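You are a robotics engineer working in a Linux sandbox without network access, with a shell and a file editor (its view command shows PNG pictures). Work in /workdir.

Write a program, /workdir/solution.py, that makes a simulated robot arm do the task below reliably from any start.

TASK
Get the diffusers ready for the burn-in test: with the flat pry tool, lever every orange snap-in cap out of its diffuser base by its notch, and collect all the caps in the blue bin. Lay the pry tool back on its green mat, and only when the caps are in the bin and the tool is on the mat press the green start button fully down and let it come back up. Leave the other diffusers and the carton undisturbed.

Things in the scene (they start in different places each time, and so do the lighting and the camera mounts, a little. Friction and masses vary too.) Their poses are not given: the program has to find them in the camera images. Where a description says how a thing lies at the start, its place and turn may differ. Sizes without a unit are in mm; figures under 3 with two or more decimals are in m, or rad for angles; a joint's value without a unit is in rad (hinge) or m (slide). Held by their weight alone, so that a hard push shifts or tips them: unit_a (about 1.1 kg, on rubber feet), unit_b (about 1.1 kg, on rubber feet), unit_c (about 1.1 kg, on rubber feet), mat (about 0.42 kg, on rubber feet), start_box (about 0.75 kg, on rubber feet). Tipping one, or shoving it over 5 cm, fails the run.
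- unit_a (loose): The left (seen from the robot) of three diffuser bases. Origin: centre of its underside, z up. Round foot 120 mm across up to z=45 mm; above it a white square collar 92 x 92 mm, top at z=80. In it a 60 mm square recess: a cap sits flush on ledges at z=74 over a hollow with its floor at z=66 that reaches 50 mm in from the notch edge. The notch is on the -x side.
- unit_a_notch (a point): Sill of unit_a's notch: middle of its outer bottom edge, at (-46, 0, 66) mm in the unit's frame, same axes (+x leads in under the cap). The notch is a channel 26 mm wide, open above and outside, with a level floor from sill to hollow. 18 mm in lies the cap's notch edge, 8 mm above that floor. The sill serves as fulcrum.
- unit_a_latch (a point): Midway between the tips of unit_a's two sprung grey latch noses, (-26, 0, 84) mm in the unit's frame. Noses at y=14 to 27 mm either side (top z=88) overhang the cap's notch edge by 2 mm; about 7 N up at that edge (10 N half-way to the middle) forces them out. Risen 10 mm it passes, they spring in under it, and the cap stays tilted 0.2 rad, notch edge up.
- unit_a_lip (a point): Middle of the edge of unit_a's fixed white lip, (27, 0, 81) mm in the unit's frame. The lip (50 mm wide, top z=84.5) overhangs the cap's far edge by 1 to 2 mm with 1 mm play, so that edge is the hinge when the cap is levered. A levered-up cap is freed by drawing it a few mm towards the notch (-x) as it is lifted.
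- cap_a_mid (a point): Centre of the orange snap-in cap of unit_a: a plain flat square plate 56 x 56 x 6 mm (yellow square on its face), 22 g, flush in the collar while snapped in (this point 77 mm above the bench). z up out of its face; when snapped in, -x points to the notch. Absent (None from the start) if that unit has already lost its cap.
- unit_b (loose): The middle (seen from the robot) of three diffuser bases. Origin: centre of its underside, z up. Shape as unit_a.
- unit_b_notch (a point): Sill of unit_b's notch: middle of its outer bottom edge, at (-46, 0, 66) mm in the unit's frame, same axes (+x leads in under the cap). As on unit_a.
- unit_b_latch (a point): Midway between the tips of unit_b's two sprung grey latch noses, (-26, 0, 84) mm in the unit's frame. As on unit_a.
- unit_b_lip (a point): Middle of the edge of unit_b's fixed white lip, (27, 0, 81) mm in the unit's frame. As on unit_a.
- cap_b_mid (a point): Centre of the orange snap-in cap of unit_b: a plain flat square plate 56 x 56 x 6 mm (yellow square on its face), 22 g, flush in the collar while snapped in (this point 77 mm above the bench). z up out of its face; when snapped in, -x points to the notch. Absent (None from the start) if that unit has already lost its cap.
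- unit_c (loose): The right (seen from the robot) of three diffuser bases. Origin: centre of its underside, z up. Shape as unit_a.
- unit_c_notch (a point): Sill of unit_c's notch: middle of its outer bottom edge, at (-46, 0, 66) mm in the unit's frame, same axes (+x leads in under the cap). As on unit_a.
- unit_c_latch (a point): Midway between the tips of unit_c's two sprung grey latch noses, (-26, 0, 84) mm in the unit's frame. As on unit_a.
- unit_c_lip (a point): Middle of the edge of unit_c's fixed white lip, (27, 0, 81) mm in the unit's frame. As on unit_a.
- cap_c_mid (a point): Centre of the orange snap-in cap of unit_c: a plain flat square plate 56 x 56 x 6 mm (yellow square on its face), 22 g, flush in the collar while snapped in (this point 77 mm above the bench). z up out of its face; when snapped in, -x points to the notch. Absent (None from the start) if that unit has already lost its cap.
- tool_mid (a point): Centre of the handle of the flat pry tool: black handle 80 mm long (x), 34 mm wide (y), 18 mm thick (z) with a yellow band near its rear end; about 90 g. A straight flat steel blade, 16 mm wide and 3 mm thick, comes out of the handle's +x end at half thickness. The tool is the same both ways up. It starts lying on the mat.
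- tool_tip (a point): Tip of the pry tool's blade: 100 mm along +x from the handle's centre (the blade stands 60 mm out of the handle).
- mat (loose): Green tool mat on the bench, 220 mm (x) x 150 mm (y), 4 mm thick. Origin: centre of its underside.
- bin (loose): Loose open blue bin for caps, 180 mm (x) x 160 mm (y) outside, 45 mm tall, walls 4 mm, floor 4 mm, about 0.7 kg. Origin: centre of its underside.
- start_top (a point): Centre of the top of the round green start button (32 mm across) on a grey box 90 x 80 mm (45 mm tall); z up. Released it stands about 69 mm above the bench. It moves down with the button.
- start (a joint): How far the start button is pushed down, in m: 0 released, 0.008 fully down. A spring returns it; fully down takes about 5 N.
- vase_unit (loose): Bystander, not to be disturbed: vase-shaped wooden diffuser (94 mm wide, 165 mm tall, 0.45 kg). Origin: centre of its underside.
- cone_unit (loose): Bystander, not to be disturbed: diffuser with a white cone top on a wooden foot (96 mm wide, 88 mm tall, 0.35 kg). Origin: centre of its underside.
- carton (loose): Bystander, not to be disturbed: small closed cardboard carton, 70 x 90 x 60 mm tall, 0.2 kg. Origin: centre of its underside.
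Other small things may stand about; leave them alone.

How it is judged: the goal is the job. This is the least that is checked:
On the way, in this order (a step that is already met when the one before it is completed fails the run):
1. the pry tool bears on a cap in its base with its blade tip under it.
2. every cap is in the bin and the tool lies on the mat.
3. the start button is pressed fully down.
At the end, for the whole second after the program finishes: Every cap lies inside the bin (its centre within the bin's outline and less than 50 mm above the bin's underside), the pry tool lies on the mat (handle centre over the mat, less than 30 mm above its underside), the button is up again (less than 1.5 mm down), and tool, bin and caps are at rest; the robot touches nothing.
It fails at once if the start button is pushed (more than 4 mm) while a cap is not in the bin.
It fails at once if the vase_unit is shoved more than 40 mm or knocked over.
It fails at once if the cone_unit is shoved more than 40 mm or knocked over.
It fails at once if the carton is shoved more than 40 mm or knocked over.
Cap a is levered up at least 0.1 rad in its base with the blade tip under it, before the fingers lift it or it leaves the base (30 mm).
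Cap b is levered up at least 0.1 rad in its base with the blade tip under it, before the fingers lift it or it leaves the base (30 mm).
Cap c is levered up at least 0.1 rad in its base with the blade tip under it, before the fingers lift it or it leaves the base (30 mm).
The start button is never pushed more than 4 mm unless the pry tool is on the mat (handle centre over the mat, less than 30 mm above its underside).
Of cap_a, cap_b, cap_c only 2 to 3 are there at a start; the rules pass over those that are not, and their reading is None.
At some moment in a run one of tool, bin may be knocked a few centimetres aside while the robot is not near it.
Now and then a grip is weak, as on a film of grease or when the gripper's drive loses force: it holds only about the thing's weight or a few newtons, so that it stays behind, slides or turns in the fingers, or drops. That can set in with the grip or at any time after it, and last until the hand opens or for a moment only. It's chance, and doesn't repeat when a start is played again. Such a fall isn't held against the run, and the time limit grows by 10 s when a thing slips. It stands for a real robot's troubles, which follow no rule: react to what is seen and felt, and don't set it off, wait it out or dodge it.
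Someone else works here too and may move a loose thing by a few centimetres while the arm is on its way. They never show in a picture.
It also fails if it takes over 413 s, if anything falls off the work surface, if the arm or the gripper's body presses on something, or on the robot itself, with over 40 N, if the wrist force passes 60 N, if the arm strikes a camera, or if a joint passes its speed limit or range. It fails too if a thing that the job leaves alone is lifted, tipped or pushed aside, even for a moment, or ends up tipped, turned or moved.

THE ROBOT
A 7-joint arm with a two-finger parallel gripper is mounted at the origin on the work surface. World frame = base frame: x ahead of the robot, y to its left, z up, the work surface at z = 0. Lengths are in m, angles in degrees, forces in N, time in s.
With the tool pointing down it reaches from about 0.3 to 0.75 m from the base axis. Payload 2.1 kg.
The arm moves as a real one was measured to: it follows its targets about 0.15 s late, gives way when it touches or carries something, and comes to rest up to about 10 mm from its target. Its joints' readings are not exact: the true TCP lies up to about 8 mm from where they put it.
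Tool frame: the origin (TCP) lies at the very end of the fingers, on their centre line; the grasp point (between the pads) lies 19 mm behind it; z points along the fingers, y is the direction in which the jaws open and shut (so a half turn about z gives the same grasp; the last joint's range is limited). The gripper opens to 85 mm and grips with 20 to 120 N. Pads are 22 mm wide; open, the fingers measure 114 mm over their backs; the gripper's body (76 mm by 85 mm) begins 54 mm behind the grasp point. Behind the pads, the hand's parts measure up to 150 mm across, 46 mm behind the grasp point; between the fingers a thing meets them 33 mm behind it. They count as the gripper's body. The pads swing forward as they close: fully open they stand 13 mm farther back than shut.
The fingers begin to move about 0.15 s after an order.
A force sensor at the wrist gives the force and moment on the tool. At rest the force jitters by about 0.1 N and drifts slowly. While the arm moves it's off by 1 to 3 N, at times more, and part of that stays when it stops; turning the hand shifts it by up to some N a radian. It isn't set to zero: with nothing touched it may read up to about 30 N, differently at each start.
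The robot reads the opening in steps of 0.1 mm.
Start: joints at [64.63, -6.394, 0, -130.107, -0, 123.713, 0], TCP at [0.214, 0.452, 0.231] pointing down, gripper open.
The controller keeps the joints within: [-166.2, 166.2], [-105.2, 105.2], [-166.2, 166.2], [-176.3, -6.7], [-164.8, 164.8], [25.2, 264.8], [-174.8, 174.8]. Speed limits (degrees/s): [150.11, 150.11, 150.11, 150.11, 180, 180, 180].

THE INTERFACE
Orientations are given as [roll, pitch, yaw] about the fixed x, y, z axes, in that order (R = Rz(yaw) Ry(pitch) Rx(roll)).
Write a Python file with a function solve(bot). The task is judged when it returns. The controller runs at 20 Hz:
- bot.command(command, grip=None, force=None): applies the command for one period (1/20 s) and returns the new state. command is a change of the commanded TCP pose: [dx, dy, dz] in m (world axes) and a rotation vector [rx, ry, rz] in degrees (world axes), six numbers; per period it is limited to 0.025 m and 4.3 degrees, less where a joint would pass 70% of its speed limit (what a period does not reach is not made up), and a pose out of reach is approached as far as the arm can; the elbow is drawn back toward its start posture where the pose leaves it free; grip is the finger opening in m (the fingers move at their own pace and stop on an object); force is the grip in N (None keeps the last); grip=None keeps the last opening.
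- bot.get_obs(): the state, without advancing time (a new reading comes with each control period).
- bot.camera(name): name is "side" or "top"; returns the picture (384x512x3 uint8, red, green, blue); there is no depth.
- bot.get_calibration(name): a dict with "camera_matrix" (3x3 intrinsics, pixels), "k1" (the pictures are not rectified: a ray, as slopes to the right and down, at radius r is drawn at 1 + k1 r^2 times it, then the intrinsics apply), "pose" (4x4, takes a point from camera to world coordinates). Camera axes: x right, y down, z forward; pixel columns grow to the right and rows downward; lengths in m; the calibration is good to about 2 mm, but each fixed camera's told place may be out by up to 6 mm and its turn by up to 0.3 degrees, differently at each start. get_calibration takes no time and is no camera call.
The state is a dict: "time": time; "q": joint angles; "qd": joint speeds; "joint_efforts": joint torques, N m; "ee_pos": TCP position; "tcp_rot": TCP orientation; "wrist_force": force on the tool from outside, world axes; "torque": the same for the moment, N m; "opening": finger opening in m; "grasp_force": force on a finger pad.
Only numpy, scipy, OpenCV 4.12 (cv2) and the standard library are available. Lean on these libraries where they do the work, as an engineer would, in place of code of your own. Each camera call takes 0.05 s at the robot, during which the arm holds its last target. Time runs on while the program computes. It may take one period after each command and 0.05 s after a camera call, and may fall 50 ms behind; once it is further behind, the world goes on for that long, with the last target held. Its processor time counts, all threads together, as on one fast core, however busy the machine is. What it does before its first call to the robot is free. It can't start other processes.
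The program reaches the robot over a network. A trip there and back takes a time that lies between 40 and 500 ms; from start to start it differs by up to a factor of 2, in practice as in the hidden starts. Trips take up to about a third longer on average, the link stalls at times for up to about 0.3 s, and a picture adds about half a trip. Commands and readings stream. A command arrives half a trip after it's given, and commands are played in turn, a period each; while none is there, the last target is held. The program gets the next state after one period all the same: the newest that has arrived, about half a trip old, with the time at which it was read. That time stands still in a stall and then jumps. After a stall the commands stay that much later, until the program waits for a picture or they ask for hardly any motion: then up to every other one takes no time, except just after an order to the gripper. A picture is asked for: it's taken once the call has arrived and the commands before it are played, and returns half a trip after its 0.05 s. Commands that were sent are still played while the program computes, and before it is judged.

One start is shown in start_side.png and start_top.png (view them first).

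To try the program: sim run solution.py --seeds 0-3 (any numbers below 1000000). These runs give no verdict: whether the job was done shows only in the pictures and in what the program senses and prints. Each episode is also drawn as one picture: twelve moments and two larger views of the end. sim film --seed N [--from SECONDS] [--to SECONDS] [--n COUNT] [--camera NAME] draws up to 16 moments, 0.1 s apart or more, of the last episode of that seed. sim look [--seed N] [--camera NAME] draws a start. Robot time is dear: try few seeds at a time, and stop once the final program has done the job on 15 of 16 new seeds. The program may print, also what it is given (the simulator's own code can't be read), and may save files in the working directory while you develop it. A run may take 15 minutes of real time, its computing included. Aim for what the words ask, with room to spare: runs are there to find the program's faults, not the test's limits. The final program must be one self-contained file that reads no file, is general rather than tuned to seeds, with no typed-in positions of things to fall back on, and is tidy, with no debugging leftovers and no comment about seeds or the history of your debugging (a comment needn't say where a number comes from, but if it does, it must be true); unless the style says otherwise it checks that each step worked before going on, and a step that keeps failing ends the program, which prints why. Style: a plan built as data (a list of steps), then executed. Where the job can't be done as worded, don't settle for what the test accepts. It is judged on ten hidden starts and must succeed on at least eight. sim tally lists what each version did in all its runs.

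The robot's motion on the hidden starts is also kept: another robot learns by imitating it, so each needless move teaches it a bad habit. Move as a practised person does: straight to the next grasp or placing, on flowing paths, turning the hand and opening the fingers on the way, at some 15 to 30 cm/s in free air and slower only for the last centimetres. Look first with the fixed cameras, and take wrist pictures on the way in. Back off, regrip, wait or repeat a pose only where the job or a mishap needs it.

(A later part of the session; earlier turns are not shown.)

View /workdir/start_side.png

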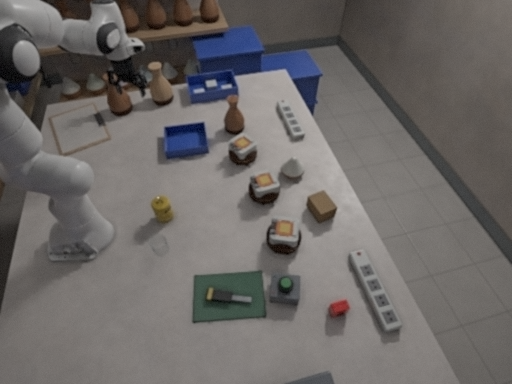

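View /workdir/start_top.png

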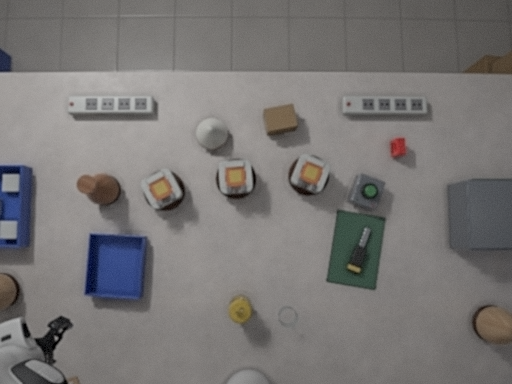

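View /workdir/pics/film_10_23.png

```bash
cd /workdir; cat > plot2.py <<'E'
exec(open('lib.py').read())
from plot import chart
d=load(sys.argv[1]);a,b,lag=map(int,sys.argv[2:5]);L=d['log'];N=len(L);b=min(b,N)
P=[Pose(l[0]['ee_pos'],Rotation.from_euler('xyz',l[0]['tcp_rot'],degrees=True).as_matrix()) for l in L];G=[Pose(l[1],l[2]) for l in L]
pics=[p[4] for p in d['pics']];E=[];F=[];M=[];f0=L[a][0]['wrist_force'];m0=L[a][0]['torque']
for i in range(a,b):
    k=max([i-lag,0]+[p-1 for p in pics if p<=i]);Y=Pose.of(UP,P[i].yaw).R
    E.append(twist(G[k],P[i])[:3]@Y*1000);F.append((L[i][0]['wrist_force']-f0)@Y);M.append((L[i][0]['torque']-m0)@Y)
sp=[[np.linalg.norm(twist(G[i-1],G[i])[:3])/DT*100,np.linalg.norm(twist(P[i-1],P[i])[:3])/DT*100] for i in range(max(a,1),b)]
chart([('speed cm/s goal, meas',np.clip(sp,0,35)),('z, rise',[[np.clip(p.p[2]*1000,0,140),np.degrees(p.rise)*3] for p in P[a:b]]),('err hand frame',np.clip(E,-12,12)),('trim',[l[3]*1000 for l in L[a:b]]),('F hand frame',F),('M',M),('grip',[[l[0]['opening']*1000,l[0]['grasp_force']] for l in L[a:b]])],d['marks']+[(p,'pic') for p in pics],H=200,x0=a)
E
python3 plot2.py logs/r_95767.pkl 90 700 11; cp v.png v3.png; python3 plot2.py logs/r_95767.pkl 660 1600 11
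```

View /workdir/v3.png

View /workdir/v.png

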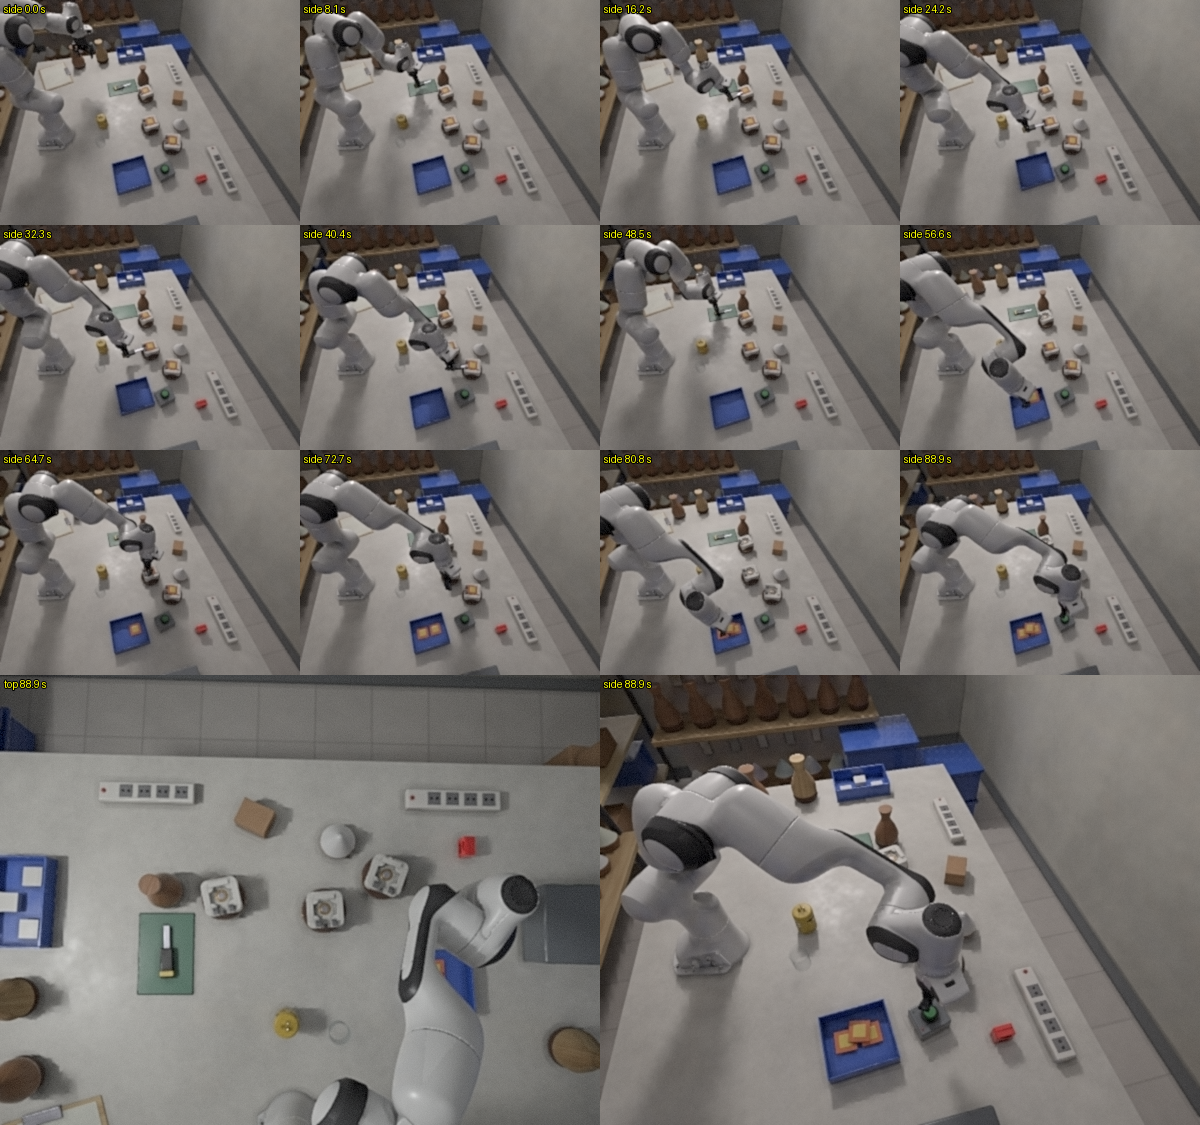

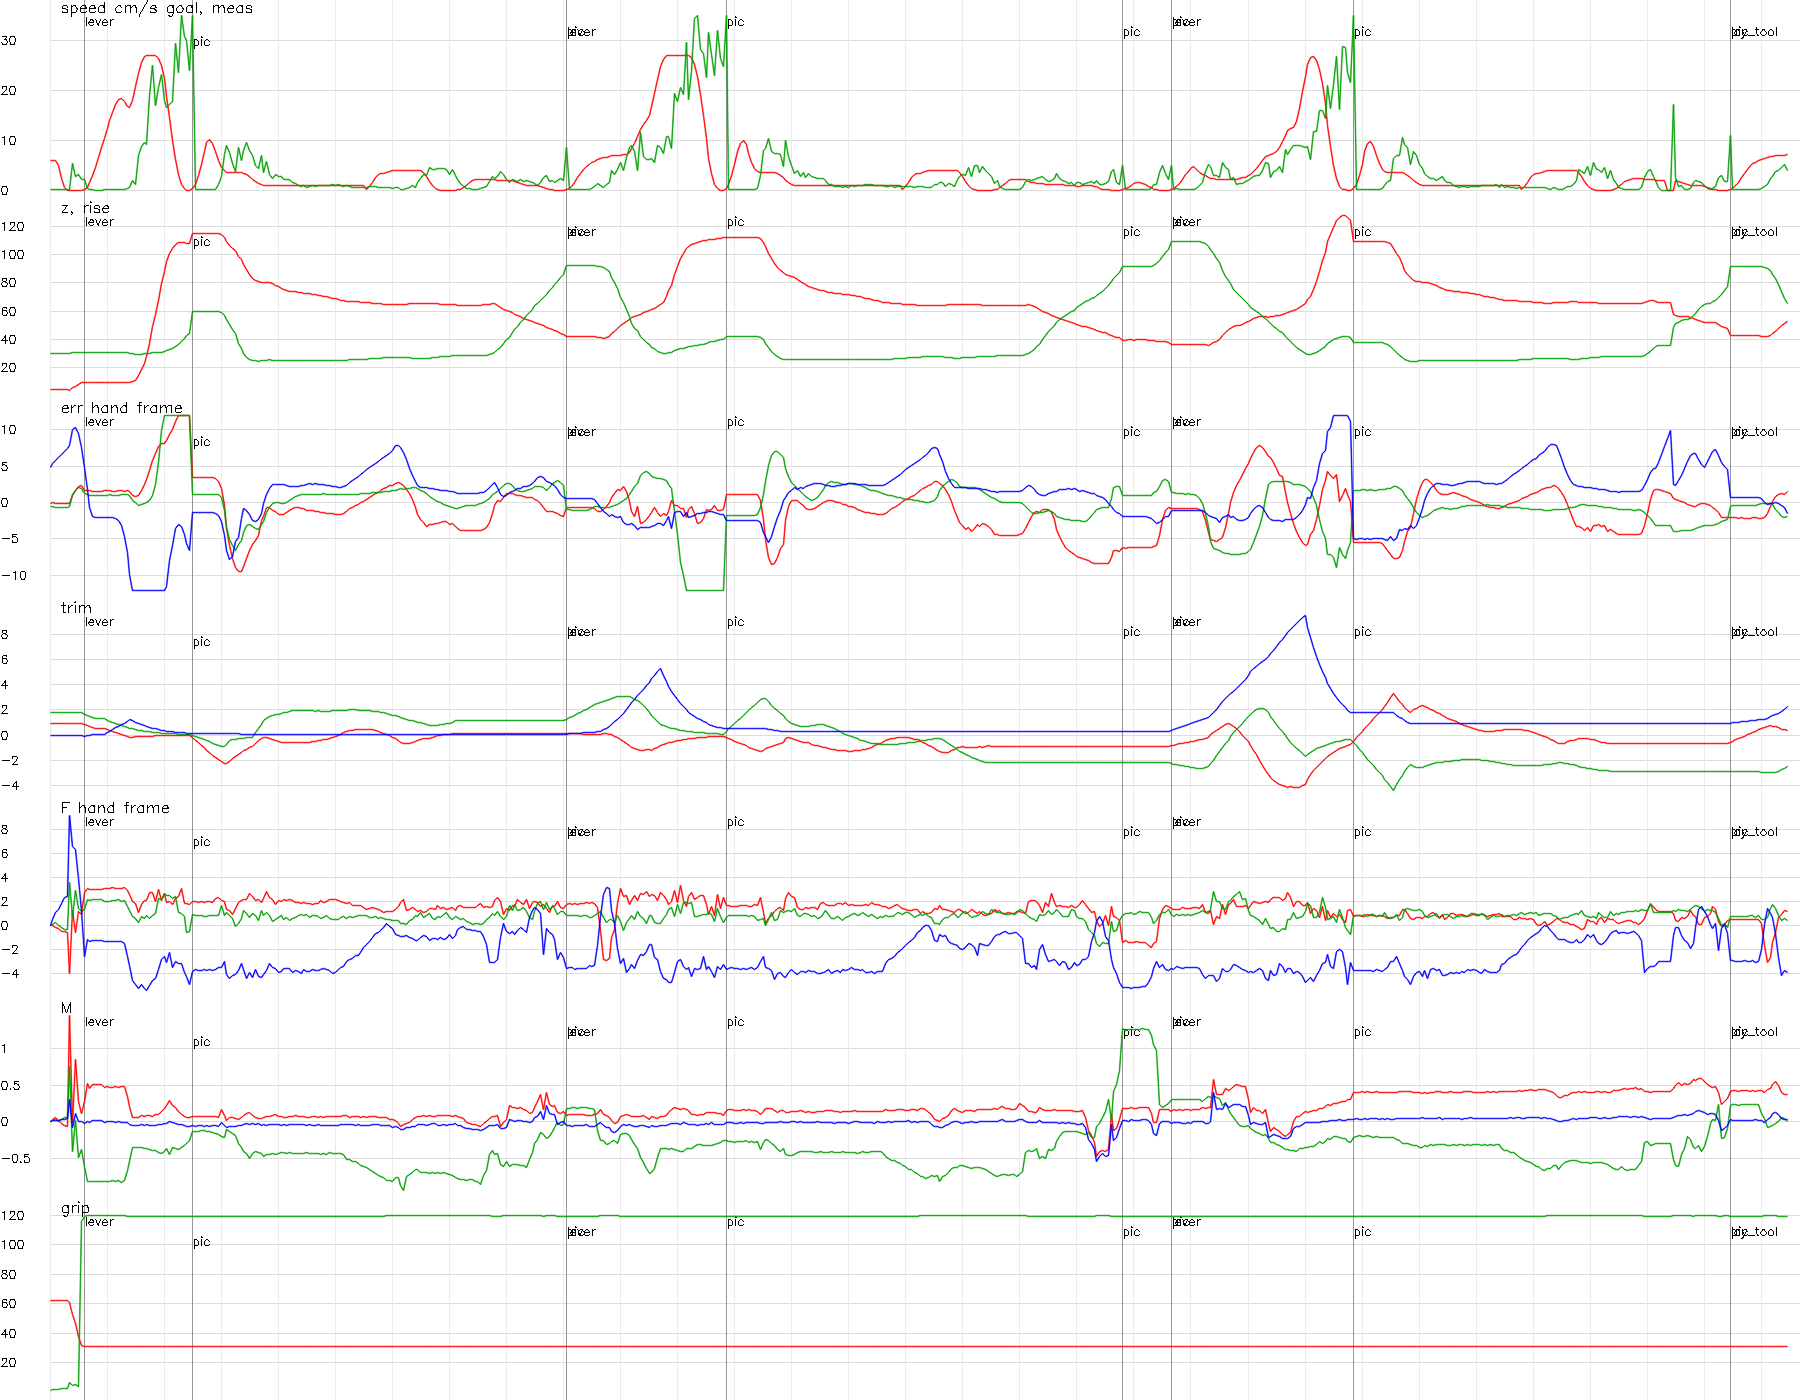

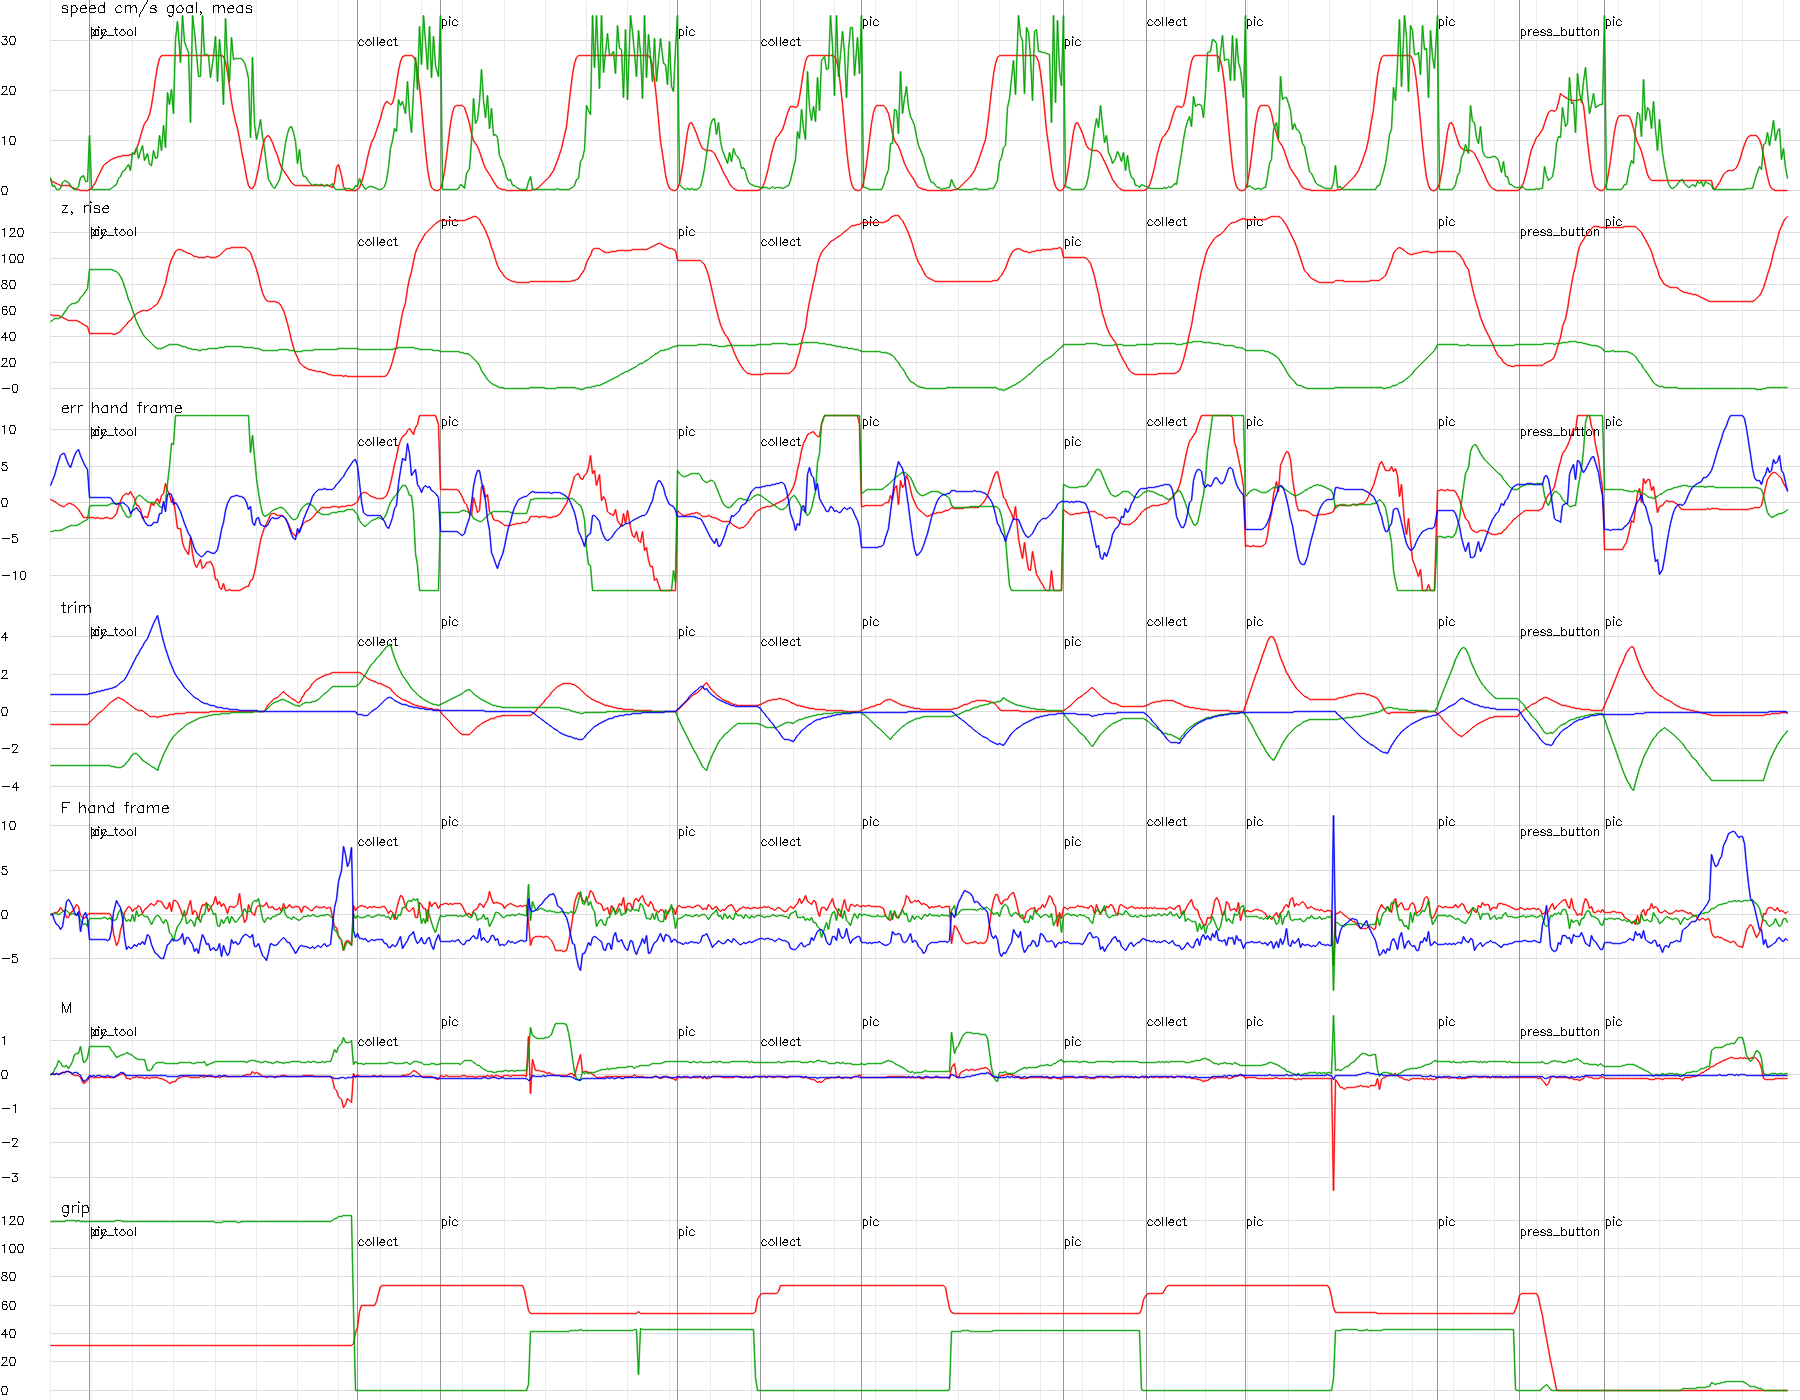

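```bash
cd /workdir; python3 - <<'E'
s=open('p_arm.py').read()
s=s.replace('''    def grip(self, opening, force=None):
        """The order goes out with the next command."""
        self.order = dict(grip=opening, force=force)
''','''    def grip(self, opening, force=None, after=0):
        """Order the fingers, along with the command that follows after so many periods."""
        self.order, self.order_in = dict(grip=opening, force=force), after
''').replace("        self.order = {}\n","        self.order, self.order_in = {}, 0\n")
s=s.replace('''        state = self.bot.command(np.r_[change[:3], np.degrees(change[3:])], **self.order)
''','''        state = self.bot.command(np.r_[change[:3], np.degrees(change[3:])], **(self.order if self.order_in == 0 else {}))
        self.order_in -= 1
''').replace("self.state, self.sent, self.goal, self.order = state, twisted(self.sent, change), goal, {}","self.state, self.sent, self.goal = state, twisted(self.sent, change), goal")
open('p_arm.py','w').write(s)

s=open('p_things.py').read()
a=s.index('    near = [cap for cap in find_caps');b=s.index('def hinged')
s=s[:a]+'''    pose, quality = fit_seated_cap(view, last)
    if quality > 0.8 and distance(pose, last) < 0.006:
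        return pose
    cap = min(find_caps(view, last.p[2]), key=lambda c: distance(c, last), default=None)
    if cap is None or distance(cap, last) > 0.09:
        return None
    pose, quality = fit_seated_cap(view, Pose.of(cap.p, last.yaw + wrap(cap.yaw - last.yaw, np.pi / 2), last.rise))
    return pose if quality > 0.65 else None


'''+s[b:]
s=s.replace("return pose if quality > 0.5 else None","return pose if quality > (0.6 if lying_flat else 0.45) else None")
open('p_things.py','w').write(s)
E
cat > p_job.py <<'E'
# ---------------------------------------------------------------- the job

TRAVEL, NEAR = 0.27, 0.11  # speeds in free air and close to things
CLEAR, TALL = 0.104, 0.19  # heights that clear the diffuser bases, and the vase
TOOL_FORCE, CAP_FORCE = 120, 40
TOOL_OPENING, CAP_OPENING = 0.062, 0.074
HAND_TILT = np.radians(10)  # the hand leans back so that the top camera sees what lies before it
SILL_X, SILL_Z = -0.046, 0.066
BLADE_DEPTH, LEVER_ANGLE = 0.044, np.radians(22)
LEVERED_TILT = 0.2
BIN_SPOTS = [(0.033, 0.004), (-0.033, 0.004), (0.0, 0.010)]  # along the bin, and the height of what lies there
SNAPPED, LEVERED, LOOSE, LOST, BINNED = "snapped", "levered", "loose", "lost", "binned"


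class Mishap(Exception):
    """A step did not work; what is known of the scene has been updated."""


class Cap:
    def __init__(self, name, pose, flat_view):
        self.name, self.state, self.freed = name, SNAPPED, False
        self.pose = pose  # where it was last seen
        self.seat = pose  # where it lies when snapped in
        self.flat_view = flat_view  # a side view of it lying there, if there is one

    @property
    def base(self):
        return Pose.of(self.seat.p * [1, 1, 0], self.seat.yaw)


def within(pose, rectangle, size, margin=0.0):
    return bool((abs(rectangle.inv()(pose.p)[:2]) < np.divide(size, 2) - margin).all())


def azimuth(pose):
    return np.arctan2(pose.p[1], pose.p[0])


def hand_at(point, yaw, tilt=0.0):
    return Pose.of(point, yaw, tilt) @ HAND_DOWN


def resting(hand, corners, z):
    """The hand's pose at the height where the lowest of these corners (in its frame) is at z."""
    return hand.shifted(UP * (z - hand(corners)[:, 2].min()))


class Job:
    """What is known of the scene, and the steps that change it."""

    def __init__(self, bot):
        self.arm = Arm(bot)
        self.home = self.arm.goal
        self.cameras = {name: Camera(bot.get_calibration(name)) for name in ("top", "side")}
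        self.caps, self.tall_things = [], []
        self.tool = self.mat = self.bin = self.button = None
        self.tool_lost = False
        self.hold = None  # the hand's pose in the frame of the tool, while it holds it
        self.misses = 0  # failed tries at levering with this hold
        self.regrip = False  # the tool must be laid down and taken afresh
        self.way_out = []  # how to leave the present place; the next move begins with it
        self.offsets = []  # (place, horizontal offset between arm and cameras measured there)
        self.failures = 0  # of the step in hand

    def binned(self):
        return sum(cap.state == BINNED for cap in self.caps)

    def tool_on_mat(self):
        return not self.hold and not self.tool_lost and within(self.tool, self.mat, MAT_SIZE, 0.015) \
            and self.tool.p[2] < 0.022

    # ---- looking

    def look(self, *names, in_contact=False):
        """Pictures from the named cameras, once the arm has come to rest."""
        self.arm.hold(2, trim=NO_AXES)
        images = [self.arm.picture(name) for name in names]
        if not in_contact:
            self.arm.catch_up()
        return [Picture(rgb, self.cameras[name], self.cameras[name].past(self.arm)) for name, rgb in zip(names, images)]

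    def look_at(self, points):
        """A picture from the camera that shows these points better."""
        share = {name: camera.sample(camera.past(self.arm), points).mean() for name, camera in self.cameras.items()}
        sharpness = min(0.9, 1 / np.linalg.norm(points.mean(0) - self.cameras["side"].pose.p))
        return self.look("top" if share["top"] >= sharpness * share["side"] else "side")[0]

    def follow_bin(self, view):
        self.bin = fit_rectangle(view, bin_pixels(view), self.bin, BIN_SIZE)

    def follow_mat(self, view):
        self.mat = fit_rectangle(view, mat_pixels(view), self.mat, MAT_SIZE)

    def follow_tool(self, view):
        """Keep track of the tool lying on its mat; False if the arm is in the way."""
        if not view.shows(self.tool(TOOL_WINDOW)):
            return False
        self.follow_mat(view)
        seen = find_tool([view], last=self.tool) or find_tool([view])
        self.tool, self.tool_lost = seen or self.tool, seen is None
        return True

    def survey(self):
        """Find everything, and bring the two cameras to agree."""
        top, = self.look("top")
        asked = self.arm.state["time"]
        rgb = self.arm.picture("side")
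        trip = (self.arm.state["time"] - asked - DT) / 1.5
        self.arm.lag = int(np.clip(round(trip / DT + 4.5), 6, 15))
        side = Picture(rgb, self.cameras["side"], self.cameras["side"].past(self.arm))
        top.camera.backdrop, side.camera.backdrop = top.rgb, side.rgb

        def seated_caps():
            fits = [fit_seated_cap(top, facing_notch(top, cap)) for cap in find_caps(top, CAP_TOP)]
            return [pose for pose, quality in fits if quality > 0.75]

        pairs = [(cap, follow_seated_cap(side, cap)) for cap in seated_caps()]
        pairs.append((find_button(top), find_button(side)))
        tool = find_tool([top])
        if tool and distance(tool, side.camera.pose) < 0.6:
            pairs.append((tool, find_tool([side], last=tool)))
        pairs = [(a.p, b.p) for a, b in pairs if a and b and distance(a, b) < 0.035]
        if pairs:
            align_cameras([top.camera, side.camera], pairs)

        caps = sorted(seated_caps(), key=lambda cap: -cap.p[1])
        self.tool, self.button = find_tool([top], last=tool), find_button(top)
        self.mat = find_rectangle(top, mat_pixels(top), MAT_SIZE, MAT_TOP)
        self.bin = find_rectangle(top, bin_pixels(top), BIN_SIZE, BIN_TOP)
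        self.tall_things = find_tall_things(top, caps)
        missing = [name for name in ("tool", "button", "mat", "bin") if getattr(self, name) is None]
        if missing or not 2 <= len(caps) <= 3:
            raise Mishap(f"{len(caps)} caps in view; not found: {', '.join(missing) or 'nothing else'}")
        self.caps = [Cap(f"cap {k + 1}", pose, side) for k, pose in enumerate(caps)]

    def lookouts(self, place):
        """Move clear of a place, then clear of everything; yields both cameras' pictures and whether it is the last."""
        angle = azimuth(place) + 0.7
        beside = hand_at(0.39 * heading(angle) + 0.2 * UP, angle - 0.3)
        for pose in [beside] * bool(angle < azimuth(self.home)) + [self.home]:
            self.arm.move(self.route(pose), blend=11)
            views = self.look("top", "side")
            self.follow_mat(views[0])
            self.follow_bin(views[0])
            yield views, pose is self.home

    def search_tool(self):
        self.arm.grip(TOOL_OPENING, after=20)
        for views, last in self.lookouts(self.tool):
            tool = find_tool(views, lying_flat=False)
            if tool and (last or all(view.shows(tool(TOOL_BODY)) for view in views)):
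                self.tool, self.tool_lost = tool, False
                return
        raise Mishap("the pry tool is not in view")

    def stray_caps(self, top):
        """The caps in view that are neither well inside the bin nor accounted for elsewhere."""
        known = [top.camera.project(cap.pose.p) for cap in self.caps if cap.state in (SNAPPED, LEVERED, LOOSE)]
        return [cap for cap in find_caps(top, 0.03) if not within(cap, self.bin, BIN_SIZE, 0.02)
                and all(np.linalg.norm(top.camera.project(cap.p) - pixel) > 12 for pixel in known)]

    def search_cap(self, cap):
        self.arm.grip(CAP_OPENING, after=20)
        for (top, side), last in self.lookouts(cap.pose):
            stray = min(self.stray_caps(top), key=lambda pose: distance(pose, cap.pose), default=None)
            if stray:
                return self.take_note(cap, fit_loose_cap([top, side], stray), top, side)
            floor = self.bin(grid(range(-84, 85, 2), range(-74, 75, 2), -35))
            in_bin = (top.sample(top.warm * top.seen, floor) > 0.05).sum() / 28**2  # orange area, in caps
            if in_bin > 0.4 + self.binned() or last and in_bin > 0.4 and distance(cap.pose, self.bin) < 0.25:
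                cap.state = BINNED
                return
        raise Mishap(f"{cap.name} is not in view")

    def take_note(self, cap, pose, top, side):
        """Decide from where a cap has turned up what is to be done with it."""
        cap.pose, cap.state = pose, LOOSE
        if pose.p[2] < 0.04 and within(pose, self.bin, BIN_SIZE, 0.008):
            cap.state = BINNED
        elif not cap.freed:
            place = top.camera.on_plane(top.camera.project(pose.p), CAP_TOP)
            cap.pose = cap.seat = fit_seated_cap(top, facing_notch(top, Pose.of(place, pose.yaw)))[0]
            cap.state, cap.flat_view = SNAPPED, side
        elif pose.p[2] > 0.072:
            tilt = cap_tilt(cap.flat_view, side, cap.seat) if distance(pose, cap.seat) < 0.006 else None
            if tilt is not None and abs(tilt) < 0.04:
                cap.pose, cap.state = cap.seat, SNAPPED
            else:
                yaw = cap.seat.yaw + wrap(pose.yaw - cap.seat.yaw, np.pi / 2)
                cap.pose, cap.state = Pose.of(pose.p, yaw, -LEVERED_TILT), LEVERED

    # ---- moving

    def route(self, goal, load=()):
        """Waypoints that leave the present place and lead to goal over whatever stands in the way.

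        load: corners, in the hand's frame, of what the hand carries."""
        corners = np.array([*load, *fingertips(0)])
        way, self.way_out = self.way_out, []
        start = way[-1][0] if way else self.arm.goal
        if distance(start, goal) > 0.04:
            line = np.linspace(start.p, goal.p, 21)[:, :2]
            reach = np.linspace(start(corners), goal(corners), 21)[..., :2]
            height = CLEAR
            for thing in self.tall_things:
                for gaps, needed in ((np.linalg.norm(line - thing, axis=-1), 0.135),
                                     (np.linalg.norm(reach - thing, axis=-1).min(1), 0.075)):
                    if gaps.min() < min(needed, gaps[0] - 0.005, gaps[-1] - 0.005):
                        height = TALL
            ends = [max(pose, resting(pose, corners, height), key=lambda p: p.p[2]) for pose in (start, goal)]
            middle = twisted(ends[0], twist(*ends) / 2)
            outward = max(0.39 - np.hypot(*middle.p[:2]), 0) * heading(azimuth(middle))
            way += [(ends[0], 0.2), (middle.shifted(outward), TRAVEL), (ends[1], TRAVEL)]
        return way + [(goal, 0.2)]

    def travel(self, goal, load=(), until=None):
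        """Go to goal and take up the offset between arm and cameras that was measured nearest to it."""
        self.arm.move(self.route(goal, load), until, blend=11)
        if self.offsets:
            _, offset = min(reversed(self.offsets), key=lambda entry: distance(entry[0], self.arm.goal))
            self.arm.set_offset([*offset, self.arm.offset[2]])

    def go_down(self, lead, pose, above, below, stop=bool):
        """After the waypoints lead, come down to pose, creeping from a little above it to a little below.

        True if the hand met something, or stop() said so."""
        arm = self.arm
        way = lead + [(pose.shifted(UP * (above + 0.012)), NEAR), (pose.shifted(UP * above), 0.045),
                      (pose.shifted(-UP * below), arm.creep)]

        def stopped():
            return arm.feels(UP, 2) or stop()

        return arm.move(way, stopped, LEVEL_AXES) or arm.hold(arm.lag if below else 0, stopped, LEVEL_AXES)

    def feel_surface(self, lead, hand, opening, surface):
        """Come down with open fingers until they touch; how much higher than expected that was, or None."""
        if self.go_down(lead, resting(hand, fingertips(opening), surface), 0.007, 0.012):
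            return self.arm.pose(fingertips(opening))[:, 2].min() - surface
        return None

    def back_up(self, height):
        self.way_out = [(self.arm.goal.shifted(UP * height), NEAR)]

    def pinch(self, width, force, pose):
        """Close the fingers on something of this width while easing to pose; True if they hold it firmly."""
        arm = self.arm

        def firm():
            return arm.state["grasp_force"] > 0.6 * force

        for _ in range(2):
            arm.grip(0, force)
            arm.move([(pose, 0.06)], trim=NO_AXES, blend=3)
            arm.hold(arm.lag + 10, lambda: firm() or arm.opening < width - 0.008, NO_AXES)
            if firm() or abs(arm.opening - width) > 0.005:
                break
            arm.grip(width + 0.012)  # the grip is weak: take it afresh
            arm.hold(6, trim=NO_AXES)
        return firm() and abs(arm.opening - width) < 0.005

    # ---- the pry tool

    def tool_dropped(self):
        return self.arm.opening < 0.024

    def grip_failed(self):
        return self.tool_dropped() or self.arm.state["grasp_force"] < 0.5 * TOOL_FORCE

    def check_tool_held(self):
        if self.tool_dropped():
            tool, self.hold, self.regrip = self.arm.pose @ self.hold.inv(), None, False
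            self.tool = Pose.of([*tool.p[:2], MAT_TOP + 0.009], tool.yaw)
            self.tool_lost = not within(self.tool, self.mat, MAT_SIZE)
            self.arm.point = np.zeros(3)
            raise Mishap("the pry tool slipped out of the fingers")

    def take_tool(self):
        arm = self.arm
        opening = TOOL_OPENING if self.failures < 2 else 0.08
        flat = abs(self.tool.rise) < 0.1 and self.tool.p[2] < 0.02

        def grasp():
            return hand_at(self.tool([0, 0, -0.007]), self.tool.yaw, np.clip(self.tool.rise + HAND_TILT, -0.3, 0.4))

        def give_up(reason, lost):
            arm.grip(opening)
            self.back_up(0.04)
            self.tool_lost = lost
            raise Mishap(reason)

        arm.grip(opening, after=10)
        if flat:
            self.travel(grasp().shifted([-0.06, 0.07, 0.09]))
            seen = find_tool([self.look_at(self.tool(TOOL_BODY))], last=self.tool)
            if seen is None:
                give_up("the pry tool is not where it was", lost=True)
            surface = MAT_TOP if within(seen, self.mat, MAT_SIZE) else 0.0
            self.tool = Pose.of([*seen.p[:2], surface + 0.009], seen.yaw)
            pose = resting(grasp(), fingertips(0.032), surface + 0.001)
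            error = self.feel_surface([(pose.shifted(UP * 0.06), 0.17)], pose, opening, surface)
            if error is None or abs(arm.offset[2] + error) > 0.011:
                give_up("the fingers did not come down beside the pry tool", lost=self.failures > 0)
            arm.set_offset(arm.offset + UP * error)
        else:
            pose = max(grasp(), resting(grasp(), fingertips(0.032), 0.003), key=lambda p: p.p[2])
            self.travel(pose.shifted(UP * 0.06))
            if self.go_down([], pose, 0.01, 0) and arm.pose.p[2] > pose.p[2] + 0.008:
                give_up("the fingers did not come down beside the pry tool", lost=True)
        if not self.pinch(0.033, TOOL_FORCE, pose):
            give_up("the fingers did not get hold of the pry tool", lost=not flat)

        hand = self.tool.inv() @ arm.pose
        self.hold, self.misses, self.regrip = hand_at(hand.p * [1, 0, 1], 0, hand.rise), 0, not flat
        self.back_up(0.03)
        if any(distance(self.tool @ BLADE_TIP, cap.seat) < 0.042 for cap in self.caps):  # still in a notch
            self.way_out = [(arm.goal.shifted(-0.05 * heading(self.tool.yaw)), 0.04)]

    def see_held_tool(self, top, side):
        """Measure the held tool: sideways its place tells the arm's offset, otherwise how it sits in the fingers."""
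        arm = self.arm
        for _ in range(2):
            expected = arm.pose @ self.hold.inv()
            seen = find_held_tool(top, side, expected)
            if seen is None:
                return False
            across = expected.R[:, 1] * [1, 1, 0]
            sideways = (seen.p - expected.p) @ across
            arm.set_offset(arm.offset - sideways * across)
            if abs(sideways) < 0.006:
                break
            top.seen, side.seen = top.camera.past(arm), side.camera.past(arm)
        hand = seen.inv() @ arm.pose
        self.hold = hand_at(hand.p * [1, 0, 1], 0, np.arctan2(hand.R[2, 0], hand.R[0, 0]))
        self.offsets.append((seen, arm.offset[:2].copy()))
        return True

    def tip_at(self, cap, x, z, rise):
        """The hand's pose that puts the blade's tip at (x, 0, z) in the base's frame, pointing up by rise degrees."""
        return cap.base @ Pose.of([x, 0, z], 0, np.radians(rise)) @ BLADE_TIP.inv() @ self.hold

    def lever(self, cap):
        lead = self.aim_blade(cap)
        floor = self.insert_blade(cap, lead)
        self.press_handle(cap, floor)
        cap.state, cap.freed, cap.pose = LEVERED, True, hinged(cap.seat, LEVERED_TILT)

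    def withdraw(self, cap, way_out, reason=None):
        """Plan to leave the notch by these waypoints; given a reason, the step has failed."""
        self.way_out = way_out + [(self.tip_at(cap, -0.066, 0.095, 2), 0.15)]
        if reason:
            self.misses += 1
            self.check_tool_held()
            raise Mishap("the grip on the pry tool went weak" if self.grip_failed() else reason)

    def aim_blade(self, cap):
        """Bring the blade before the notch and see both in one picture; returns the waypoints to go on by."""
        # Left of the top camera the wrist would hide the handle: lean back more there, as far as the elbow allows.
        lean = min(np.interp(cap.seat.p[1], [-0.15, 0.12], [3, 10]),
                   np.interp(np.hypot(*cap.seat.p[:2]), [0.52, 0.58], [0, 10]))
        stand_off = (-0.064, 0.118 + 0.002 * lean, lean)
        self.travel(self.tip_at(cap, *stand_off), self.hold.inv()(TOOL_BODY), self.tool_dropped)
        self.check_tool_held()
        side, top = self.look("side", "top")
        self.check_tool_held()
        self.follow_mat(top)
        seen = self.see_held_tool(top, side)
        askew = self.arm.opening > 0.0335 or abs(self.hold.rise - HAND_TILT) > 0.17 or abs(self.hold.p[0]) > 0.022
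        if not seen or askew or self.grip_failed() or self.misses >= 2:
            self.regrip = True
            raise Mishap("the pry tool is not held well")
        seat = follow_seated_cap(top, cap.seat) or follow_seated_cap(side, cap.seat)
        if seat is None:
            cap.state, self.regrip = LOST, True
            raise Mishap(f"{cap.name} is not where it was")
        moved, cap.pose, cap.seat = distance(seat, cap.seat), seat, seat
        if moved > 0.005:
            cap.flat_view = side
        self.arm.point = self.hold.inv()(BLADE_TIP.p)
        return [(self.tip_at(cap, *stand_off), 0.15)] * bool(moved > 0.012)

    def insert_blade(self, cap, lead):
        """Lower the tip onto the floor of the notch and slide it in under the cap; returns the floor's height."""
        arm, inward = self.arm, cap.base.R[:, 0]

        def tip():
            return cap.base.inv()(arm.pose(arm.point))

        way = [(-0.057, 0.088, 0.13), (-0.043, 0.072, 0.045), (-0.038, 0.066, 1.4 * arm.creep), (-0.037, 0.053, arm.creep)]
        touched = arm.move(lead + [(self.tip_at(cap, x, z, -2), speed) for x, z, speed in way],
                           lambda: arm.feels(UP, 1.3) or arm.feels(-inward, 2.5) or self.grip_failed(), LEVEL_AXES)
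        x, _, floor = tip()
        if DEBUG: print("  tip", tip() * 1000)
        if not touched or self.grip_failed() or x < SILL_X or abs(floor - SILL_Z) > 0.0075:
            self.withdraw(cap, [(arm.goal.shifted(0.01 * (UP - inward)), 0.05)], "the blade missed the notch")

        unloaded, depth = arm.resting_force(), SILL_X + BLADE_DEPTH

        def blocked():
            return (unloaded - arm.forces[-1]) @ inward > 6 or self.grip_failed()

        slide = [(self.tip_at(cap, -0.034, floor - 0.003, -2), 0.04), (self.tip_at(cap, depth, floor - 0.002, -1), 0.04)]
        if not arm.move(slide, blocked, LEVEL_AXES, blend=7):
            arm.hold(arm.lag, lambda: blocked() or tip()[0] > depth - 0.014, LEVEL_AXES)
        if blocked() or tip()[0] < depth - 0.014:
            self.withdraw(cap, [(self.tip_at(cap, -0.052, floor + 0.002, -1), 0.06)], "the blade did not slide in")
        return floor

    def press_handle(self, cap, floor):
        """Press the handle down, with the sill as the fulcrum, and see that the cap has come up."""
        arm, unloaded = self.arm, self.arm.resting_force()
        sill = 0.6 * floor + 0.4 * SILL_Z

        def on_sill(angle, press):
            """press: how far below the sill the blade is sent, so that the yielding arm bears on it."""
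            x, z = SILL_X + BLADE_DEPTH * np.cos(angle), sill - press + BLADE_DEPTH * np.sin(angle)
            return self.tip_at(cap, x, z, np.degrees(angle))

        tilt = 0.0
        for swing in ([(0, 0.002), (0.33, 0.005), (0.67, 0.008), (1, 0.007)], [(1.2, 0.007)]):
            if arm.move([(on_sill(share * LEVER_ANGLE, press), 0.035) for share, press in swing],
                        lambda: np.linalg.norm(arm.forces[-1] - unloaded) > 28 or self.grip_failed(), NO_AXES, blend=7):
                break
            arm.hold(2, trim=NO_AXES)
            tilt = cap_tilt(cap.flat_view, self.look("side", in_contact=True)[0], cap.seat)
            if tilt is None or tilt > 0.18 or self.grip_failed():
                break
        angle = (arm.goal @ self.hold.inv()).rise
        way_out = [(on_sill(0.75 * angle, -0.002), 0.07), (self.tip_at(cap, -0.018, floor + 0.005, 5), 0.07),
                   (self.tip_at(cap, -0.052, floor + 0.004, 0), 0.08)]
        failed = self.grip_failed() if tilt is None else tilt < (0.18 if self.grip_failed() else 0.13)
        self.withdraw(cap, way_out, "the cap did not come up" if failed else None)

    def lay_tool(self):
        arm = self.arm
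        tilt = np.clip(np.arctan2(self.hold.R[2, 0], self.hold.R[0, 0]), -0.5, 0.7)
        load = self.hold.inv()(TOOL_BODY)
        place = Pose.of(self.mat([-0.022, 0, 0.009]), self.mat.yaw)
        pose = resting(hand_at((place @ self.hold).p, place.yaw, tilt), np.vstack([load, fingertips(0.032)]), MAT_TOP)
        self.go_down(self.route(pose.shifted(UP * 0.04), load), pose, 0.004, 0.004, self.tool_dropped)
        self.check_tool_held()
        if distance(arm.goal, pose) > 0.03:
            self.back_up(0.05)
            raise Mishap("the pry tool met something on the way")
        if arm.pose.p[2] > pose.p[2] + 0.008:  # it has turned in the fingers and landed on one end: press it flat
            unloaded = arm.resting_force()
            arm.move([(pose.shifted(UP * 0.002), 0.04)], lambda: arm.forces[-1][2] - unloaded[2] > 20)
        arm.grip(TOOL_OPENING)
        arm.move([(arm.goal.shifted(UP * 0.003), 0.03)], trim=NO_AXES, blend=3)
        self.tool, self.hold, self.regrip, arm.point = place, None, False, np.zeros(3)
        self.back_up(0.04)

    # ---- the caps

    def pick_levered_cap(self, cap):
        """Pinch the raised half of a cap, and plan to draw it from under the lip."""
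        arm = self.arm
        self.travel(Pose.of(cap.pose.p * [1, 1, 0], cap.seat.yaw) @ hand_at([-0.11, 0, 0.13], 0, HAND_TILT))
        top, = self.look("top")
        self.follow_bin(top)
        self.follow_tool(top)
        seen = follow_seated_cap(top, cap.pose) or follow_seated_cap(self.look("side")[0], cap.pose)
        if seen is None and self.failures < 2 or seen and self.failures and distance(seen, cap.pose) > 0.02:
            raise Mishap(f"{cap.name} is not where it was")
        cap.pose = seen or cap.pose
        if distance(cap.pose, cap.seat) > 0.015 and not self.failures:
            cap.seat, cap.flat_view = hinged(cap.pose, -LEVERED_TILT), None
        hand = hand_at(cap.pose([-0.012, 0, 0]), cap.pose.yaw)
        pose = resting(hand, fingertips(0.056), max(CAP_TOP + 0.0015, cap.pose.p[2] - 0.008))
        if self.go_down([(pose.shifted(UP * 0.035), 0.17)], pose, 0.001, 0) and arm.pose.p[2] > pose.p[2] + 0.006:
            self.back_up(0.04)
            raise Mishap(f"the fingers did not come down beside {cap.name}")
        arm.grip(0, CAP_FORCE)
        arm.hold(6, trim=NO_AXES)
        outward = -heading(cap.pose.yaw)
        self.way_out = [(pose.shifted(0.007 * outward + 0.003 * UP), 0.025),
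                        (pose.shifted(0.012 * outward + 0.02 * UP), 0.07)]

    def pick_loose_cap(self, cap):
        """Pinch a cap that has fallen, from the sides where the fingers have most room."""
        leaning = abs(cap.pose.rise) > 0.25
        yaws = [wrap(cap.pose.yaw + turn - azimuth(cap.pose), np.pi) + azimuth(cap.pose)
                for turn in ((0,) if leaning else (0, np.pi / 2))]
        things = [(other.seat.p, 0.06) for other in self.caps] + [(self.button.p, 0.06)]
        things += [(place, 0.047) for place in self.tall_things] + [(corner, 0) for corner in self.tool(TOOL_BODY)]
        things += [(point, 0) for point in self.bin(grid(range(-90, 91, 20), range(-80, 81, 20), 0))]

        def room(yaw):
            fingers = Pose.of(cap.pose.p, yaw)(grid((0,), (-50, 50), 0))[:, :2]
            return min(np.linalg.norm(fingers - place[:2], axis=1).min() - radius for place, radius in things)

        yaws.sort(key=room, reverse=True)
        hand = hand_at(cap.pose.p, yaws[self.failures // 2 % len(yaws)])
        self.travel(hand.shifted(UP * 0.06))
        if cap.pose.p[2] < 0.016 and not leaning:
            surface = MAT_TOP if within(cap.pose, self.mat, MAT_SIZE) else 0.0
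            error = self.feel_surface([], hand, CAP_OPENING, surface) or 0.0
            pose = resting(hand, fingertips(0.056), surface + error - 0.0005)
        else:
            pose = resting(hand, fingertips(0.056), max(cap.pose.p[2] - 0.012, 0.002))
            error = self.arm.pose.p[2] - pose.p[2] if self.go_down([], pose, 0.012, 0) else 0.0
            pose = pose.shifted(UP * error)
        held = error < 0.012 and self.pinch(0.055, CAP_FORCE, pose)
        self.back_up(0.03)
        if not held:
            self.arm.grip(CAP_OPENING)
            self.arm.hold(4)
            raise Mishap(f"the fingers did not get hold of {cap.name}")

    def collect(self, cap):
        arm = self.arm
        arm.grip(CAP_OPENING, after=12)
        seated, cap.state = cap.state == LEVERED, LOST
        (self.pick_levered_cap if seated else self.pick_loose_cap)(cap)
        hold = Pose.of(cap.pose.p, arm.goal.yaw, cap.pose.rise * np.cos(cap.pose.yaw - arm.goal.yaw)).inv() @ arm.goal
        load = np.vstack([hold.inv()(CAP_BODY), fingertips(0.056)])

        def dropped():
            return arm.opening < 0.045

        def check_held():
            if not dropped():
                return
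            place = arm.pose @ hold.inv()
            if seated and not self.failures and distance(place, cap.pose) < 0.03:  # it stayed behind
                cap.state = LEVERED
            else:
                cap.pose = place
            raise Mishap(f"{cap.name} slipped out of the fingers")

        def in_bin():
            along, z = BIN_SPOTS[self.binned()]
            yaw = wrap(self.bin.yaw - azimuth(self.bin), np.pi) + azimuth(self.bin)
            hand = hand_at(self.bin([along, 0, 0]), yaw, np.clip(hold.rise, -0.3, 0.3))
            return resting(hand.shifted(-hand.R @ hold.inv().p), load, z + 0.003)

        self.travel(resting(in_bin(), load, CLEAR), load, dropped)
        check_held()
        view = self.look_at(self.bin(grid(range(-90, 91, 30), range(-80, 81, 40), 0)))
        self.follow_bin(view)
        pose = in_bin()
        stopped = arm.move([(resting(pose, load, BIN_TOP + 0.02), 0.15), (pose.shifted(UP * 0.008), 0.08), (pose, 0.04)],
                           lambda: arm.feels(UP, 3))
        if stopped and arm.pose.p[2] > pose.p[2] + 0.02:  # on the rim: the bin has moved since the picture
            arm.move([(resting(pose, load, CLEAR), NEAR)])
            self.follow_bin(self.look_at(self.bin(CAP_BODY)))
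            arm.move([(resting(in_bin(), load, BIN_TOP + 0.02), NEAR), (in_bin(), 0.05)], lambda: arm.feels(UP, 3))
        self.back_up(0.05)
        check_held()
        arm.grip(0.068)
        arm.hold(4, trim=NO_AXES)
        cap.state = BINNED

    # ---- the button

    def confirm_ready(self):
        """From before the button, see that no cap lies about and that the tool is on the mat; find the button."""
        top, = self.look("top")
        self.follow_bin(top)
        strays = self.stray_caps(top)
        if strays:
            self.caps[-1].state, self.caps[-1].pose = LOST, strays[0]
            raise Mishap("a cap lies outside the bin")
        button = find_button(top) if top.shows(self.button(CAP_FACE[0])) else None
        unsure = not self.follow_tool(top) and distance(self.tool, self.cameras["side"].pose) < 0.6
        if unsure or button is None:
            side, = self.look("side")
            button = button or find_button(side)
            if unsure:
                self.follow_tool(side)
        if not self.tool_on_mat():
            raise Mishap("the pry tool is not on the mat")
        if button and distance(button, self.button) < 0.12:
            self.button = button
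        elif not self.failures:
            raise Mishap("the start button is not in view")

    def press_button(self):
        arm, yaw = self.arm, azimuth(self.button)
        arm.grip(0, CAP_FORCE, after=18)
        self.travel(hand_at(self.button.p - 0.085 * heading(yaw) + 0.055 * UP, yaw, HAND_TILT))
        self.confirm_ready()

        # Push until the force is well past the spring's, noting height and force on the way down and up.
        pose, trace = hand_at(self.button.p, yaw), []

        def note():
            trace.append((arm.pose.p[2], arm.forces[-1][2]))

        def unloaded():
            return np.median([force for z, force in trace if z > BUTTON_TOP + 0.003][-6:])

        def pressed():
            note()
            return trace[-1][1] - unloaded() > 8.5

        way = [(pose.shifted(UP * 0.03), 0.15), (pose.shifted(UP * 0.01), NEAR), (pose.shifted(-UP * 0.028), 2 * arm.creep)]
        firm = arm.move(way, pressed, LEVEL_AXES) or arm.hold(arm.lag, pressed, NO_AXES)
        zero, turn = unloaded(), len(trace)
        arm.move([(pose, 0.04), (pose.shifted(UP * 0.06), NEAR)], note, NO_AXES)
        arm.hold(arm.lag - 4, note)
        z, force = np.transpose(trace)
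        stroke = (z - z.min()) * (force > zero + 1) * (z < z.min() + 0.012)  # where the spring was felt
        if DEBUG: print('button', z.min(), stroke[:turn].max(), stroke[turn:].max(), force.max() - zero)
        if not firm or stroke[:turn].max() < 0.005:
            raise Mishap("the start button did not go fully down")
        if stroke[turn:].max() < 0.002:
            raise Mishap("the start button did not follow the fingers back up")


# ---------------------------------------------------------------- the plan

Step = namedtuple("Step", "name action arguments", defaults=[()])
MOST_FAILURES, TIME_LIMIT = 6, 390


def make_plan(job):
    """The steps that remain, from what is known of the scene; where something must be found first, only those."""
    if not job.caps:
        return [Step("survey the bench", job.survey)]
    take, lay = Step("take the pry tool", job.take_tool), Step("lay the pry tool on the mat", job.lay_tool)
    if job.regrip:
        return [lay]
    searches = [Step(f"find {cap.name}", job.search_cap, (cap,)) for cap in job.caps if cap.state == LOST]
    searches += [Step("find the pry tool", job.search_tool)] * job.tool_lost
    if searches:
        return searches

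    caps = sorted(job.caps, key=lambda cap: distance(cap.seat, job.mat))
    steps = [Step(f"lever {cap.name}", job.lever, (cap,)) for cap in caps if cap.state == SNAPPED]
    if steps or not job.tool_on_mat():
        steps = [take] * (job.hold is None) + steps + [lay]
    steps += [Step(f"put {cap.name} in the bin", job.collect, (cap,)) for cap in caps if cap.state != BINNED]
    return steps + [Step("press the start button", job.press_button)]


def solve(bot):
    job, failures = Job(bot), Counter()
    plan = make_plan(job)
    while job.arm.state["time"] < TIME_LIMIT:
        step = plan.pop(0)
        job.failures = failures[step.name]
        try:
            step.action(*step.arguments)
        except Mishap as mishap:
            failures[step.name] += 1
            print(f"{job.arm.state['time']:.1f} s: could not {step.name}: {mishap}")
            if failures[step.name] >= MOST_FAILURES:
                print(f"Giving up: failed {MOST_FAILURES} times to {step.name}.")
                return
            plan = []
        else:
            if step.action == job.press_button:
                print(f"Done after {job.arm.state['time']:.1f} s.")
                return
        if not plan or job.regrip or not (job.hold or job.tool_on_mat()):
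            plan = make_plan(job)
    print("Giving up: out of time.")
E
python3 - <<'E'
s=open('/workdir/p_vis.py').read()
s=s.replace("    def blobs(self",'''    def shows(self, corners):
        """Whether the arm leaves the body with these corners in view."""
        return self.sample(self.seen, np.vstack([corners, (corners + corners.mean(0)) / 2])).mean() > 0.9

    def blobs(self''')
open('/workdir/p_vis.py','w').write(s)
E
for s in $(seq 26 105); do for c in top side; do p=$(sim look --seed $s --camera $c | sed 's/picture: //'); mv $p looks/${c}_$s.png; done; done
cat > t21.py <<'E'
exec(open('t12.py').read().split('for k in')[0])
T=[];R=[]
for k in range(2,106):
    s=Job(Bot(k));t=time.time()
    try: s.survey()
    except Mishap as e: print(k,e);continue
    cam=s.cameras['top'];im=Bot(k).camera('top');v=Picture(im,cam,cam.past(s.arm))
    n=len([b for b in v.blobs(v.yellow>.2,.08,40) if .5<np.hypot(*b.pose.p[:2])<.8 and abs(b.pose.p[1])<.4 and b.length<.06])
    rel=[np.degrees(c.seat.yaw-azimuth(c.seat)) for c in s.caps];R+=[(np.hypot(*c.seat.p[:2]),r) for c,r in zip(s.caps,rel)]
    q=[fit_seated_cap(v,c.seat)[1] for c in s.caps]
    if n!=len(s.caps) or max(np.abs(rel))>25 or min(q)<.86 or not within(s.tool,s.mat,MAT_SIZE,.03) or abs(s.tool.yaw)>.55 or abs(s.bin.yaw)>.6: print('check',k,n,len(s.caps),rel,q,fmt(s.tool),fmt(s.mat),fmt(s.bin))
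    def dr(P,col): cv2.polylines(im,[cv2.convexHull(cam.project(P).round().astype(np.int32))],True,col)
    for c in s.caps: dr(c.seat(LATCHES),(255,0,0))
    dr(s.tool(HANDLE),(255,0,0));dr(s.tool(BLADE),(255,0,0));dr(s.mat(box((-110,110),(-75,75),(0,))),(255,255,0));dr(s.bin(box((-90,90),(-80,80),(0,))),(255,255,0));dr(s.button(CAP_FACE[0]),(255,0,255))
    for p in s.tall_things: cv2.circle(im,cam.project(np.r_[p,.04]).astype(int),3,(0,255,255),-1)
    T.append(im[125:325,60:450])
R=np.array(R);print(R.min(0),R.max(0))
T=T[24:64];cv2.imwrite('v2.png',np.vstack([np.hstack(T[k:k+5]) for k in range(0,40,5)])[...,::-1])
E
python3 t21.py
```

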